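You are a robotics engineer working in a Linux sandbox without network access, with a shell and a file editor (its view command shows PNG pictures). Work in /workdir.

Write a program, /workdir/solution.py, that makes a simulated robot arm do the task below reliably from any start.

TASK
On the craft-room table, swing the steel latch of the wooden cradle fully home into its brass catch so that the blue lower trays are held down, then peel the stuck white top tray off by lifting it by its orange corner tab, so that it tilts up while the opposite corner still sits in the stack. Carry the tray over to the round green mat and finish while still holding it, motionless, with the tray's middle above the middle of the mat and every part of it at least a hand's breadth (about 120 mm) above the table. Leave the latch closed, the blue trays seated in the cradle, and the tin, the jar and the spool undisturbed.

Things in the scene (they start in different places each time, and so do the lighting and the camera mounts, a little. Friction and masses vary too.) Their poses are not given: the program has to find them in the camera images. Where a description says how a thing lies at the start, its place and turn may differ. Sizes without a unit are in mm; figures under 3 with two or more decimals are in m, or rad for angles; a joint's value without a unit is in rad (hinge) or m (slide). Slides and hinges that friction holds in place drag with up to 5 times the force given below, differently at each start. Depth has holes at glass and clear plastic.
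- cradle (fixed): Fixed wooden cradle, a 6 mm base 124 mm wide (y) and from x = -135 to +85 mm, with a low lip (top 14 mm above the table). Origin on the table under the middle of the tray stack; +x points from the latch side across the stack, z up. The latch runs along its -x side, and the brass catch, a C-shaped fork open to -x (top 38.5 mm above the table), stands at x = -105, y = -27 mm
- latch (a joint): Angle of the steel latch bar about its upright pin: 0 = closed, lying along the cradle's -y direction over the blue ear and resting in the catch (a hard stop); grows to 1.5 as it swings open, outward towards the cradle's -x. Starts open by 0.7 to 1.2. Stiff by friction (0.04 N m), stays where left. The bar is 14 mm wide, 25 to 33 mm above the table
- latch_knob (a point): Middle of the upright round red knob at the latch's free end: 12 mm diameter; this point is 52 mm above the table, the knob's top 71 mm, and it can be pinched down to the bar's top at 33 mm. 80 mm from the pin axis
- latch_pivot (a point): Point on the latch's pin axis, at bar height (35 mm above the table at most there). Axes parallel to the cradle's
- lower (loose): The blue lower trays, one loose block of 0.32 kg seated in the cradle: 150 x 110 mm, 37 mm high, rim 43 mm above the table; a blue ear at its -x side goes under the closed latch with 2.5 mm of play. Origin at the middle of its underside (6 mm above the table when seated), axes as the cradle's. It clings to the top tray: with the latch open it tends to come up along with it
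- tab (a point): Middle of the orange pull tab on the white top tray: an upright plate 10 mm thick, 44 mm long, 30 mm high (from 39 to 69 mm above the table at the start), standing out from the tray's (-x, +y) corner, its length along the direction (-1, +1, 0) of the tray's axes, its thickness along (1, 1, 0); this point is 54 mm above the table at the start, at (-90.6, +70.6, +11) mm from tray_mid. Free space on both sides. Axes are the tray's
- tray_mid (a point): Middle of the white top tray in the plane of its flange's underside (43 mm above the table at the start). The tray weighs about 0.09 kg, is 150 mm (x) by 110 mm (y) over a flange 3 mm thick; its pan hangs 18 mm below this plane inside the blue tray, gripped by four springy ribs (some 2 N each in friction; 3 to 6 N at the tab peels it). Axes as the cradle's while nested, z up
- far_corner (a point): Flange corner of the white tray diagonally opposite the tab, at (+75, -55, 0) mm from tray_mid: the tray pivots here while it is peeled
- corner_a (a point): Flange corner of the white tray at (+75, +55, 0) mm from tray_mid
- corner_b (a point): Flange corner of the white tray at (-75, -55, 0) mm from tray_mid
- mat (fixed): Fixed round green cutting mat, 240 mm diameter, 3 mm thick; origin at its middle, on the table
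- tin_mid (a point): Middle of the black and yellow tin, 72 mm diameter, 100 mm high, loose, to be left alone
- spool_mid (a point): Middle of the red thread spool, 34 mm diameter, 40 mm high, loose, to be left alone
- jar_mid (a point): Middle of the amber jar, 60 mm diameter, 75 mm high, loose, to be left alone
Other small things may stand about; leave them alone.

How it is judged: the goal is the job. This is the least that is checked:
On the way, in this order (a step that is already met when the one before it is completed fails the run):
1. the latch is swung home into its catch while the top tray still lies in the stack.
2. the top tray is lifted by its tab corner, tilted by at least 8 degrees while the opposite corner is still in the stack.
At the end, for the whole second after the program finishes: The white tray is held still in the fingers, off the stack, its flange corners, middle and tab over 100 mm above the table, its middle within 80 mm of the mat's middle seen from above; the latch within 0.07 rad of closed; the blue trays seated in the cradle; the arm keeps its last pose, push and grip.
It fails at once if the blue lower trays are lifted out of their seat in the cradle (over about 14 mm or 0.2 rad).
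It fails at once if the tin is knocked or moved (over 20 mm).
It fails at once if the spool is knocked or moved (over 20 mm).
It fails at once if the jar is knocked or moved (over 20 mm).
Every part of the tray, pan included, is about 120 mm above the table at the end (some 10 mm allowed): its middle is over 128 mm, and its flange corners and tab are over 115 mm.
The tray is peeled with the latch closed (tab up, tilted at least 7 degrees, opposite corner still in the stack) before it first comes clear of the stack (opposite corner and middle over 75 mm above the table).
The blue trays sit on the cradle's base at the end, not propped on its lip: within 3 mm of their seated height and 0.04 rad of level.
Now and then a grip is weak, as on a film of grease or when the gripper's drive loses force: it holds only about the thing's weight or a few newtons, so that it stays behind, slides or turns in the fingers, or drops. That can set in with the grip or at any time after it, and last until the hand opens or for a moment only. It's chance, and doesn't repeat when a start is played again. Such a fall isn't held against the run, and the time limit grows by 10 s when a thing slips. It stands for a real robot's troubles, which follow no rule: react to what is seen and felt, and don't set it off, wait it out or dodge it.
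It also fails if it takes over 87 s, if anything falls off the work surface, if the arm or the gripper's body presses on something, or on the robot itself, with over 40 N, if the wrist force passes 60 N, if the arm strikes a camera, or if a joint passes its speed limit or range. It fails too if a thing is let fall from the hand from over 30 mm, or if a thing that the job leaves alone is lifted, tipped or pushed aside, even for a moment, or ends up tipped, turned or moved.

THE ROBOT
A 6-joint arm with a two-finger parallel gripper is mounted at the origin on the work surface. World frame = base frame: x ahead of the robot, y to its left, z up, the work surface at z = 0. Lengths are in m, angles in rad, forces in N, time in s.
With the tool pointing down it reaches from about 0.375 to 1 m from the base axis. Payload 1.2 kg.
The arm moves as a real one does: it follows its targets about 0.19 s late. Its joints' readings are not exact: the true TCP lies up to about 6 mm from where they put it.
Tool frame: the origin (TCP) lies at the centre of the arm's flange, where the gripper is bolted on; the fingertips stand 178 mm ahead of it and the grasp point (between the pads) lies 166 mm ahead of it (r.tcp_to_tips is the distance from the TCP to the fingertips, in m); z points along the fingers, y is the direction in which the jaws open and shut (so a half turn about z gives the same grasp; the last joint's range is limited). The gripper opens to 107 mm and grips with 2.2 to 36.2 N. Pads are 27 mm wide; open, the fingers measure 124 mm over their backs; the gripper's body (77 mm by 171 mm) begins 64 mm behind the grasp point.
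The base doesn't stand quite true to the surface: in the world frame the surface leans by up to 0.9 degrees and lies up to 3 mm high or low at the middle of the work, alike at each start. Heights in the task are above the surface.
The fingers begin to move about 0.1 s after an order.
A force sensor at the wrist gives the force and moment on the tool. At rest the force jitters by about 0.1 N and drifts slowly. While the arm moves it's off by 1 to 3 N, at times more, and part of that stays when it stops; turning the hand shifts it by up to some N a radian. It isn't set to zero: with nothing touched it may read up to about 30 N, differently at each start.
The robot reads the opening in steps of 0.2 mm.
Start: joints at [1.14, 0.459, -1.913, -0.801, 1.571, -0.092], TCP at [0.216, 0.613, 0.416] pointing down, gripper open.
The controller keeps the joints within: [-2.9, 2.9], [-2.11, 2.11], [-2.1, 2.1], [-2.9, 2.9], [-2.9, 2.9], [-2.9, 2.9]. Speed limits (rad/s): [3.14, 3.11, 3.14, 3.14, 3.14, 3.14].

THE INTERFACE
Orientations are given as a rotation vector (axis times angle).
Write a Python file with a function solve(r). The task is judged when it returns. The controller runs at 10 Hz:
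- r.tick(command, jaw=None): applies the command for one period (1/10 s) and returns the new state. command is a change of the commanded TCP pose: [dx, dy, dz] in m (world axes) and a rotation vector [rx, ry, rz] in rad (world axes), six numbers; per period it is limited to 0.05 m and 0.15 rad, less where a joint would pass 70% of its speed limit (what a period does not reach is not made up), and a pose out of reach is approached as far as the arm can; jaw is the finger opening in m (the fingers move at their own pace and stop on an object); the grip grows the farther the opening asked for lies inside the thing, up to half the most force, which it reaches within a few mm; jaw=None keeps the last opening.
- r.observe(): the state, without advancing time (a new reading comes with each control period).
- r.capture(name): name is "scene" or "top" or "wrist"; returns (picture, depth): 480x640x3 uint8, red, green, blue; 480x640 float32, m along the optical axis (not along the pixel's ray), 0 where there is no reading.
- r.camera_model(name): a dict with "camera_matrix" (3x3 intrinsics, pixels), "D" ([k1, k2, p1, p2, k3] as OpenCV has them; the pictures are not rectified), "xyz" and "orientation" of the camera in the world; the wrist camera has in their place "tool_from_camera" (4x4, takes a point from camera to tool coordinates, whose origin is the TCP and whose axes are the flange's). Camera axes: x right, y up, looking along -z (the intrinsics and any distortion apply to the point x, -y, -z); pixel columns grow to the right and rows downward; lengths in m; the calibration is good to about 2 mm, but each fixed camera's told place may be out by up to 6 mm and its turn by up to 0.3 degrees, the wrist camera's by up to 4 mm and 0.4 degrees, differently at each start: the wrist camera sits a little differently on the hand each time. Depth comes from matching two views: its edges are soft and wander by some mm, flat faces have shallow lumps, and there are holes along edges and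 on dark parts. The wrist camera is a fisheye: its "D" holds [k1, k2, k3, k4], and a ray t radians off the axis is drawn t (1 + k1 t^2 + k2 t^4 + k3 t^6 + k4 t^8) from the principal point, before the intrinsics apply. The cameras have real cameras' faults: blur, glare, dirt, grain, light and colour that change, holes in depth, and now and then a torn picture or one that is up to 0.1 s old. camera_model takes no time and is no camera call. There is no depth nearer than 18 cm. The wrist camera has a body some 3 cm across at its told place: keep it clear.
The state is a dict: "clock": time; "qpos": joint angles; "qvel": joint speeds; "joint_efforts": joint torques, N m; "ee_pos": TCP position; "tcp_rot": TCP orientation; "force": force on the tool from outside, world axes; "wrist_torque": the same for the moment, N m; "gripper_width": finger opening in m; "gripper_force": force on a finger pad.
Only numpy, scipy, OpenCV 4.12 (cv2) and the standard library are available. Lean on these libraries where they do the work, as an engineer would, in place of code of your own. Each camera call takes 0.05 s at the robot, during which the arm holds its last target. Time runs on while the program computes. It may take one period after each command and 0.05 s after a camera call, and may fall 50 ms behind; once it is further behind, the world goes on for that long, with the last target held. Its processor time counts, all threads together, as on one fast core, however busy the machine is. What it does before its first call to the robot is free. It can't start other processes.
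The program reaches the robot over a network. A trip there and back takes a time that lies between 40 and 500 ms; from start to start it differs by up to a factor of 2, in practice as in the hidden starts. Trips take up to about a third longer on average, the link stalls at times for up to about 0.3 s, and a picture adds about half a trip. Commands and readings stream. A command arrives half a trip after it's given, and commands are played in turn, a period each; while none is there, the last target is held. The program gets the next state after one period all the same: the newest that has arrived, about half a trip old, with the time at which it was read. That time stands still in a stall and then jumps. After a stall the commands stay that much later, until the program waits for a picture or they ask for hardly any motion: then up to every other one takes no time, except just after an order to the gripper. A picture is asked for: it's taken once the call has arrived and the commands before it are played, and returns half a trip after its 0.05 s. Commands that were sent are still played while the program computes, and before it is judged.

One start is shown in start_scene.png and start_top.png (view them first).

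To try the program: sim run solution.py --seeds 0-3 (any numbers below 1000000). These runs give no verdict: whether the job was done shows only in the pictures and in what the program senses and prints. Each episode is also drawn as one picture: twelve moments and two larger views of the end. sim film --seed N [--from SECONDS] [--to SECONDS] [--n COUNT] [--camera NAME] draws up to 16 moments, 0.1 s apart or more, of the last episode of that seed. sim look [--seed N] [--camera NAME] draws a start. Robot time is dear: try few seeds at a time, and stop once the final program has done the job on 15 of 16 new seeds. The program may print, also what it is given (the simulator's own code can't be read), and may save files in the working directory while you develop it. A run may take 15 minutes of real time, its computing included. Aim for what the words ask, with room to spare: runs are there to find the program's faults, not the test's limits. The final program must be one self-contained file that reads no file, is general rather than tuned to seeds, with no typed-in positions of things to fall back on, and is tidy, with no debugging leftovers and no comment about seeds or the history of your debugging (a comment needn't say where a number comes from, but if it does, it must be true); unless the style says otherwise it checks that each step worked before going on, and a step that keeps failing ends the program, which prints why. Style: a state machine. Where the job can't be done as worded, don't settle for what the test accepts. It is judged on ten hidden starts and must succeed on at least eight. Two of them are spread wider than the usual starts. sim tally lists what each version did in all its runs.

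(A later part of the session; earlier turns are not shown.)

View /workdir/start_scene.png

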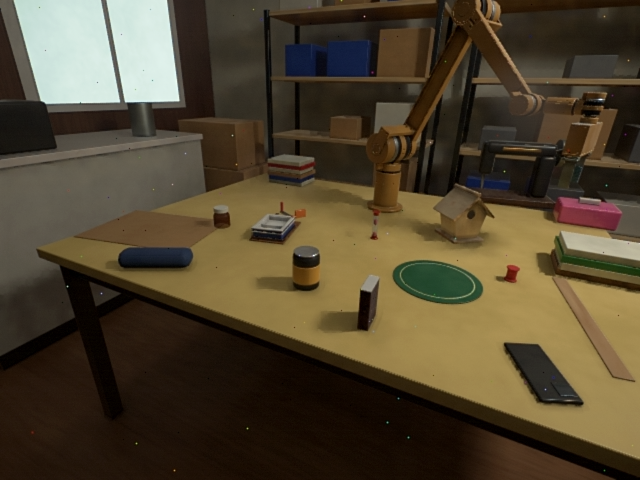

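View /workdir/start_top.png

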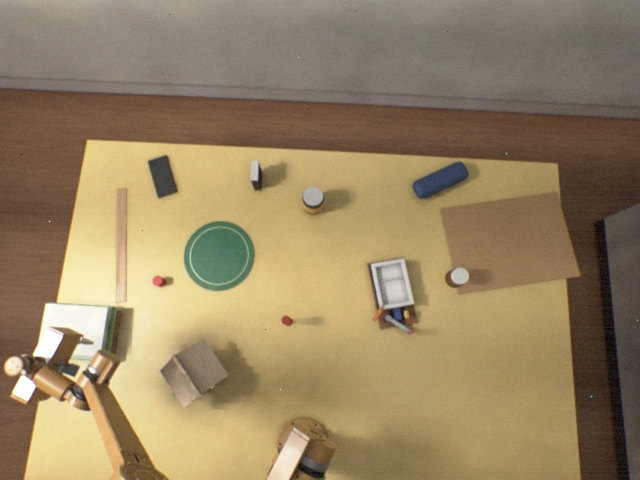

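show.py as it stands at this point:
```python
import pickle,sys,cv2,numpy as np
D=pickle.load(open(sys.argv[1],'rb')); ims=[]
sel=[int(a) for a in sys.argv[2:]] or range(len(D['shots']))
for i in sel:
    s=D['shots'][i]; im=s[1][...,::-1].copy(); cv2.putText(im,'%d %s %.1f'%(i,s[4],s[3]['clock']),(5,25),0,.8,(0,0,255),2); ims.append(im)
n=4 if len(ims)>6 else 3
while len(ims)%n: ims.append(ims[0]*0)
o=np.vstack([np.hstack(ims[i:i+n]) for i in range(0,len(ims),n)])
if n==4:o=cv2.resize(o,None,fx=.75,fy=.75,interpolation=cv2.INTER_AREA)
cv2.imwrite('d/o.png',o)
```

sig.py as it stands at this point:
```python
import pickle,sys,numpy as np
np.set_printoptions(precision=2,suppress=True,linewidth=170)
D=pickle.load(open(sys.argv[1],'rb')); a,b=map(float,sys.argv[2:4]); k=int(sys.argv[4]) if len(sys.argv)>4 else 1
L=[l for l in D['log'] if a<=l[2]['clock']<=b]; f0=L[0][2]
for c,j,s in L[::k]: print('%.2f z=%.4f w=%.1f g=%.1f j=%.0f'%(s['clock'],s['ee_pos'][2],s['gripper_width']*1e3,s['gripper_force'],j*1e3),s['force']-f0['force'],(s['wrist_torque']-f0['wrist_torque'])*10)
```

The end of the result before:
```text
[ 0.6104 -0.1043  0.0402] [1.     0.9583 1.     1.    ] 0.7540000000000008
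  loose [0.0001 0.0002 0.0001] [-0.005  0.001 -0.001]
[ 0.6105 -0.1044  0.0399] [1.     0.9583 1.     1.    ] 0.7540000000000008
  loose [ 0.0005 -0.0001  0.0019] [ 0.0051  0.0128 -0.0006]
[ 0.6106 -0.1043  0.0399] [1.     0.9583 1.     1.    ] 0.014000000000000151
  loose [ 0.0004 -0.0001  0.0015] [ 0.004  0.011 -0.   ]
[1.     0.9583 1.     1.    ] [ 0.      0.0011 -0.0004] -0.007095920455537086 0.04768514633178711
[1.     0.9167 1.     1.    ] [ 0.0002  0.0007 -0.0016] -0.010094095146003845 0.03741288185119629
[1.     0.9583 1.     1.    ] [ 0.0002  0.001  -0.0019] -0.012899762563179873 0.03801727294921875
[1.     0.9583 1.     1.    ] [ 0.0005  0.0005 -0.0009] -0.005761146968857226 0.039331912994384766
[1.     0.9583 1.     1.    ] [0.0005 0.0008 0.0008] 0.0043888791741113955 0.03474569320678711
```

```bash
cd /workdir; sim run dev.py --seeds 3-8
```

```text
seed 3: ran (36.84 s, 0.6 s of it while the program computed)
  peaks (forces smoothed over 0.04 s; joint_speed as a share of its limit): {'wrist_N': 8.0, 'joint_speed': 0.42}
  printed:
           survey [0.6211 0.1295 0.0442] [1.     0.9583 1.     1.    ]
           survey [0.6225 0.129  0.0451] [1. 1. 1. 1.]
           offset [-0.0003  0.0006  0.    ] [ 0.524  -0.192   0.0085] 0.08197305696822997
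    [ 11.8 s] stack at [0.622 0.129 0.045], latch open by 1.06 rad
           push -0.07200000000000001 7.02299206030969 3.582305386662483
    [ 22.2 s] the latch is home (-0.006 rad)
           grasp [ 0.331   0.9701 -1.4327  2.1594 -1.3214 -2.1262] 0.00985 18.098154366016388
           grip [1.    0.875 1.    1.   ] [ 0.0003  0.     -0.0007] 0.0037260725175320975 18.100291192531586
    [ 29.9 s] peeled to 22 degrees
           grip [1. 1. 1. 1.] [0.0001 0.     0.    ] -0.001098602046653206 18.09974491596222
           grip [1.     0.9167 1.     1.    ] [ 0.     -0.0004 -0.0007] -0.0021295230929102237 18.099762797355652
           grip [1.     0.9167 1.     1.    ] [ 0.     -0.0001 -0.0002] -0.0018023004810447277 18.099771738052368
           still 0.0005453846774426674 [-0.2016  0.6781 -1.6382  2.2397 -1.3099 -2.117 ]
    [ 35.5 s] done: the tray is held 1 mm off the mat's middle, its lowest part 151 mm above the table
    d/run_b_330.139.pkl
seed 4: ran (36.6 s, 0.57 s of it while the program computed)
  peaks (forces smoothed over 0.04 s; joint_speed as a share of its limit): {'wrist_N': 8.72, 'joint_speed': 0.4}
  printed:
           survey [ 0.5791 -0.0699  0.0383] [1. 1. 1. 1.]
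           survey [ 0.5799 -0.0718  0.0385] [1. 1. 1. 1.]
           offset [-0.0007  0.0008  0.    ] [0.648  0.16   0.0031] -0.3663929206859588
    [ 12.1 s] stack at [ 0.58  -0.071  0.038], latch open by 0.81 rad
           push -0.07200000000000001 7.607833816293987 3.7496421486139297
    [ 21.9 s] the latch is home (-0.014 rad)
           grasp [ 0.0397  0.9526 -1.5336  2.1197 -1.3004 -1.9651] 0.00985 18.09544175863266
           grip [1.     0.9167 1.     1.    ] [ 0.002  -0.0003 -0.0017] -0.0033278661233637763 18.09779316186905
    [ 29.8 s] peeled to 22 degrees
           grip [1.     0.9583 1.     1.    ] [0.0002 0.     0.0003] -3.342050941454913e-05 18.097725212574005
           grip [1.     0.9583 1.     1.    ] [0.0001 0.0004 0.0011] 0.006279201548453408 18.097635805606842
           grip [1.     0.9583 1.     1.    ] [0.0001 0.0001 0.0004] 0.002785499604378315 18.09773951768875
           still 0.00043457583213046824 [ 0.3825  0.8858 -1.2117  2.49   -1.2997 -2.0049]
    [ 35.2 s] done: the tray is held 1 mm off the mat's middle, its lowest part 152 mm above the table
    d/run_b_306.713.pkl
seed 5: ran (48.34 s, 1.38 s of it while the program computed)
  peaks (forces smoothed over 0.04 s; joint_speed as a share of its limit): {'wrist_N': 8.5, 'joint_speed': 0.4}
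  printed:
           survey [0.5301 0.2504 0.0433] [1.     0.9583 1.     1.    ]
           survey [0.527  0.2444 0.044 ] [1.     0.9583 1.     1.    ]
           offset [-0.0033 -0.0009  0.    ] [ 0.54  -0.108 -0.001] -0.18773120776439312
    [ 13.2 s] stack at [0.529 0.247 0.044], latch open by 0.72 rad
           push -0.07200000000000001 7.515474826462576 3.6919037997722626
    [ 22.8 s] the latch is home (-0.026 rad)
           grasp [ 0.629   1.0541 -1.3043  2.3644 -1.2823 -1.5381] 0.010047 3.8997960090637207
    [ 29.0 s] PEEL failed: the tab slipped out of the fingers
           refind [0.5276 0.2434 0.0422] 2.4645894415581395 [1.     0.9583 1.     1.    ] [0.5284 0.2474 0.0436] [-0.0121  0.0044  0.9999] True
           grasp [ 0.629   1.0564 -1.3005  2.3706 -1.2829 -1.5369] 0.00985 18.096616566181183
           grip [0.8333 0.9167 1.     1.    ] [ 0.0005  0.0006 -0.0001] 0.004009075867254297 18.097572326660156
    [ 41.0 s] peeled to 22 degrees
           grip [0.8333 0.9583 1.     1.    ] [ 0.0002  0.     -0.0004] -0.002248496134727576 18.09724509716034
           grip [0.8333 0.875  1.     1.    ] [ 0.0004  0.0002 -0.0008] -0.0010529767260883188 18.09768497943878
           grip [0.8333 0.9167 1.     1.    ] [ 0.     -0.     -0.0003] -0.0018882441405664785 18.097471296787262
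           still 0.0004765610036220891 [ 0.0119  0.8388 -1.4002  2.4817 -1.2689 -1.5365]
    [ 47.0 s] done: the tray is held 0 mm off the mat's middle, its lowest part 151 mm above the table
    d/run_b_315.513.pkl
seed 6: ran (37.58 s, 0.6 s of it while the program computed)
  peaks (forces smoothed over 0.04 s; joint_speed as a share of its limit): {'wrist_N': 8.76, 'joint_speed': 0.42}
  printed:
           survey [ 0.6165 -0.0746  0.0441] [1. 1. 1. 1.]
           survey [ 0.6156 -0.0743  0.044 ] [1. 1. 1. 1.]
           offset [ 0.0001 -0.0004  0.    ] [ 0.576   0.256  -0.0017] -0.10417994019330669
    [ 12.0 s] stack at [ 0.616 -0.074  0.044], latch open by 0.92 rad
           push -0.08 7.27188939884731 3.781784623861313
    [ 22.4 s] the latch is home (-0.018 rad)
           grasp [-0.0198  0.9179 -1.5536  2.0498 -1.3467 -2.2936] 0.00985 18.09696078300476
           grip [1.     0.7917 1.     1.    ] [ 0.0002  0.0002 -0.0009] 0.0031090928512730875 18.099573254585266
    [ 30.3 s] peeled to 22 degrees
           grip [1. 1. 1. 1.] [ 0.0001 -0.0003  0.0006] 0.007343559158329608 18.099527657032013
           grip [1.   0.75 1.   1.  ] [ 0.0003  0.0004 -0.001 ] -0.007253062757359045 18.09946060180664
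           grip [1.   0.75 1.   1.  ] [-0.0001  0.     -0.0006] -0.004302966661547721 18.09952676296234
           still 0.0007897146264509713 [ 0.52    0.7549 -1.4841  2.2689 -1.3345 -2.3077]
    [ 36.2 s] done: the tray is held 1 mm off the mat's middle, its lowest part 151 mm above the table
    d/run_b_342.697.pkl
seed 7: ran (37.35 s, 0.66 s of it while the program computed)
  peaks (forces smoothed over 0.04 s; joint_speed as a share of its limit): {'wrist_N': 7.91, 'joint_speed': 0.39}
  printed:
           survey [0.4667 0.2924 0.0464] [1. 1. 1. 1.]
           survey [0.4702 0.2925 0.0464] [1. 1. 1. 1.]
           offset [0.0004 0.0017 0.    ] [ 0.56   -0.06   -0.0066] -0.235761826458219
    [ 12.2 s] stack at [0.468 0.292 0.046], latch open by 0.96 rad
           push -0.068 7.211121606987127 3.4214193373918533
    [ 22.4 s] the latch is home (-0.002 rad)
           grasp [ 0.7593  1.0601 -1.3102  2.4049 -1.2857 -1.3522] 0.00985 18.084901571273804
           grip [1.     0.7917 1.     1.    ] [ 0.0007  0.0001 -0.0014] -0.002989127053931173 18.085728585720062
    [ 30.1 s] peeled to 22 degrees
           grip [1. 1. 1. 1.] [ 0.0001 -0.0004  0.0013] 0.002998175266074482 18.0857652425766
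           grip [1.     0.9167 1.     1.    ] [0.0003 0.0005 0.0002] 0.0002057843750068708 18.08568388223648
           grip [1.     0.9167 1.     1.    ] [0.0001 0.0001 0.0003] 0.002156954168726443 18.085709810256958
           still 0.0007053160893220056 [ 0.0966  0.8531 -1.3808  2.476  -1.2699 -1.5808]
    [ 36.0 s] done: the tray is held 0 mm off the mat's middle, its lowest part 151 mm above the table
    d/run_b_302.300.pkl
seed 8: ran (40.66 s, 1.5 s of it while the program computed)
  peaks (forces smoothed over 0.04 s; joint_speed as a share of its limit): {'wrist_N': 8.53, 'joint_speed': 0.44}
  printed:
           survey [ 0.5821 -0.0852  0.043 ] [1. 1. 1. 1.]
           survey [ 0.5836 -0.0828  0.0415] [1. 1. 1. 1.]
           offset [0.0009 0.0011 0.    ] [ 0.524   0.28   -0.0044] 0.2640044002769011
    [ 11.5 s] stack at [ 0.583 -0.084  0.042], latch open by 0.93 rad
           push -0.068 7.704694957288164 3.5616691410541534
    [ 21.4 s] the latch is home (0.002 rad)
           grasp [-0.1686  0.8166 -1.7893  1.8326 -1.4753  0.3402] 0.00985 18.095728754997253
           grip [0.     0.6667 0.3333 0.    ] [ 0.0007 -0.0027 -0.0002] -0.008951685254472375 18.096832036972046
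           wide 0.6436645426695937 [0.     0.7778 0.2857 0.    ] [ 0.0053  0.0011 -0.01  ] -0.021587050631326987
    [ 31.0 s] peeled to 21 degrees
           grip [0.     0.6667 0.3333 0.    ] [ 0.0032 -0.0022  0.0022] -0.01829053734574081 18.09677481651306
           wide 0.6108546045005504 [0.     0.5    0.3333 0.    ] [-0.0018 -0.0008  0.0021] 0.0025699112246903473
           grip [0.     0.6667 0.3333 0.    ] [0.0016 0.0002 0.0019] -0.020858553916094237 18.096934854984283
           wide 0.5488724982102914 [0.     0.5556 0.5714 0.    ] [-0.0018 -0.005  -0.002 ] 0.01415904059248516
           grip [0.     0.375  0.3333 0.    ] [ 0.0015 -0.0013  0.001 ] -0.003787474936870398 18.096776604652405
           wide 0.5305200629735614 [0.     0.4444 0.4286 0.    ] [0.0016 0.0024 0.0024] 0.018149003429561612
           still 0.002823679860963102 [ 0.4343  0.6054 -1.7364  2.0769 -1.5604  0.3065]
    [ 39.1 s] done: the tray is held 4 mm off the mat's middle, its lowest part 147 mm above the table
    d/run_b_337.550.pkl
seed 3 drawn, picture: /workdir/pics/film_16_3.png
seed 4 drawn, picture: /workdir/pics/film_16_4.png
seed 5 drawn, picture: /workdir/pics/film_16_5.png
seed 6 drawn, picture: /workdir/pics/film_16_6.png
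seed 7 drawn, picture: /workdir/pics/film_16_7.png
seed 8 drawn, picture: /workdir/pics/film_16_8.png
6 run
```

```bash
cd /workdir; python3 show.py d/run_b_337.550.pkl; python3 sig.py d/run_b_315.513.pkl 25.5 30
```

View /workdir/d/o.png

View /workdir/pics/film_16_5.png

```text
25.53 z=0.2410 w=34.1 g=0.0 j=34 [0. 0. 0.] [0. 0. 0.]
25.63 z=0.2365 w=34.1 g=0.0 j=34 [ 0.54  0.11 -0.26] [-0.06 -0.15 -0.03]
25.73 z=0.2320 w=34.1 g=0.0 j=34 [0.37 0.09 0.29] [-0.05 -0.17 -0.01]
25.83 z=0.2274 w=34.1 g=0.0 j=34 [ 0.01 -0.14 -0.17] [ 0.12 -0.2   0.15]
25.93 z=0.2230 w=34.1 g=0.0 j=34 [-0.16  0.16 -0.11] [ 0.06 -0.27  0.13]
26.03 z=0.2192 w=34.1 g=0.0 j=34 [0.13 0.1  0.51] [ 0.01 -0.29  0.02]
26.13 z=0.2165 w=34.1 g=0.0 j=34 [0.33 0.33 0.41] [-0.19 -0.27 -0.08]
26.23 z=0.2149 w=34.1 g=0.0 j=34 [ 0.58  0.12 -0.16] [ 0.02 -0.21 -0.06]
26.33 z=0.2144 w=34.1 g=0.0 j=34 [ 0.51 -0.12 -0.15] [-0.1  -0.22 -0.04]
26.43 z=0.2143 w=34.1 g=0.0 j=34 [ 0.41 -0.1  -0.16] [ 0.   -0.25 -0.12]
26.53 z=0.2142 w=34.1 g=0.0 j=34 [ 0.47 -0.02 -0.04] [-0.05 -0.29 -0.07]
26.63 z=0.2142 w=34.1 g=0.0 j=0 [ 0.46  0.03 -0.13] [ 0.   -0.34 -0.07]
26.73 z=0.2141 w=31.5 g=0.0 j=0 [ 0.52  0.09 -0.02] [ 0.05 -0.35  0.06]
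26.83 z=0.2141 w=14.6 g=0.0 j=0 [0.4  0.   0.05] [ 0.06 -0.13  0.05]
26.93 z=0.2141 w=9.8 g=18.1 j=0 [0.33 0.22 0.56] [-0.75  0.91 -0.22]
27.03 z=0.2141 w=9.8 g=18.1 j=0 [0.33 0.14 0.53] [-0.79  0.77 -0.21]
27.13 z=0.2141 w=10.0 g=3.9 j=0 [0.69 0.1  0.05] [-0.29  0.3   0.38]
27.23 z=0.2141 w=10.0 g=3.6 j=0 [0.46 0.08 0.02] [-0.35  0.18  0.37]
27.33 z=0.2141 w=10.0 g=3.6 j=0 [0.66 0.1  0.02] [-0.7  -0.38  0.41]
27.43 z=0.2141 w=10.0 g=3.6 j=0 [ 0.58 -0.09 -0.35] [-0.59 -0.07  0.42]
27.53 z=0.2152 w=10.0 g=3.6 j=0 [ 0.12  0.25 -0.48] [-0.25  0.75 -0.09]
27.63 z=0.2178 w=10.0 g=3.6 j=0 [-0.44 -0.17 -0.09] [-0.46  0.69  0.15]
27.73 z=0.2212 w=10.0 g=3.6 j=0 [ 0.06 -0.85 -0.11] [-0.88  0.67  0.03]
27.83 z=0.2249 w=10.0 g=3.6 j=0 [-0.16 -0.43 -0.65] [-0.85  0.8  -0.  ]
27.93 z=0.2283 w=10.0 g=3.6 j=0 [ 0.21  0.48 -0.34] [-0.84  0.54  0.22]
28.03 z=0.2317 w=10.0 g=3.6 j=0 [-0.45 -0.12  1.01] [-0.65  0.28  0.36]
28.13 z=0.2350 w=10.0 g=3.6 j=0 [ 0.09 -0.33 -0.04] [-0.87  0.04  0.19]
28.23 z=0.2383 w=10.0 g=3.6 j=0 [ 0.65 -0.1  -0.52] [-0.93 -0.44  0.18]
28.33 z=0.2416 w=9.8 g=3.6 j=0 [ 0.68 -0.08  0.15] [-0.79 -0.39  0.31]
28.43 z=0.2448 w=9.8 g=3.6 j=0 [ 1.07 -0.46 -0.15] [-0.83 -0.61  0.26]
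28.53 z=0.2483 w=3.7 g=0.6 j=0 [-0.43 -0.55  1.52] [-1.7  -0.01  0.3 ]
28.63 z=0.2513 w=0.4 g=0.0 j=0 [-0.34  0.19 -0.3 ] [-0.91 -0.61  0.41]
28.73 z=0.2540 w=0.4 g=0.0 j=0 [-0.51 -0.49  0.05] [-0.8  -1.01  0.42]
28.83 z=0.2553 w=0.4 g=0.0 j=0 [ 0.12 -0.35 -0.39] [-1.28 -0.99  0.44]
28.93 z=0.2555 w=0.4 g=0.0 j=0 [-0.05 -0.34  0.03] [-1.09 -0.77  0.49]
29.03 z=0.2555 w=0.4 g=0.0 j=0 [ 0.13 -0.25 -0.01] [-1.17 -0.71  0.48]
29.13 z=0.2555 w=0.4 g=0.0 j=34 [ 0.32 -0.4  -0.12] [-1.15 -0.76  0.51]
29.23 z=0.2555 w=2.8 g=0.0 j=34 [ 0.08 -0.12 -0.23] [-1.12 -0.82  0.53]
29.33 z=0.2556 w=19.9 g=0.0 j=34 [ 0.11 -0.15 -0.11] [-1.2  -0.71  0.4 ]
29.43 z=0.2556 w=32.1 g=0.0 j=34 [ 0.15 -0.2  -0.19] [-1.13 -0.78  0.59]
29.53 z=0.2556 w=33.7 g=0.0 j=34 [ 0.31 -0.21 -0.33] [-1.18 -0.77  0.58]
29.63 z=0.2556 w=33.9 g=0.0 j=34 [ 0.17 -0.31 -0.16] [-1.09 -0.7   0.51]
29.73 z=0.2557 w=34.1 g=0.0 j=34 [ 0.22 -0.51  0.04] [-1.06 -0.86  0.49]
29.83 z=0.2560 w=34.1 g=0.0 j=34 [-0.23 -0.46 -0.29] [-1.14 -0.64  0.42]
29.93 z=0.2583 w=34.1 g=0.0 j=34 [ 0.17 -0.74 -0.25] [-1.22 -0.89  0.55]
```

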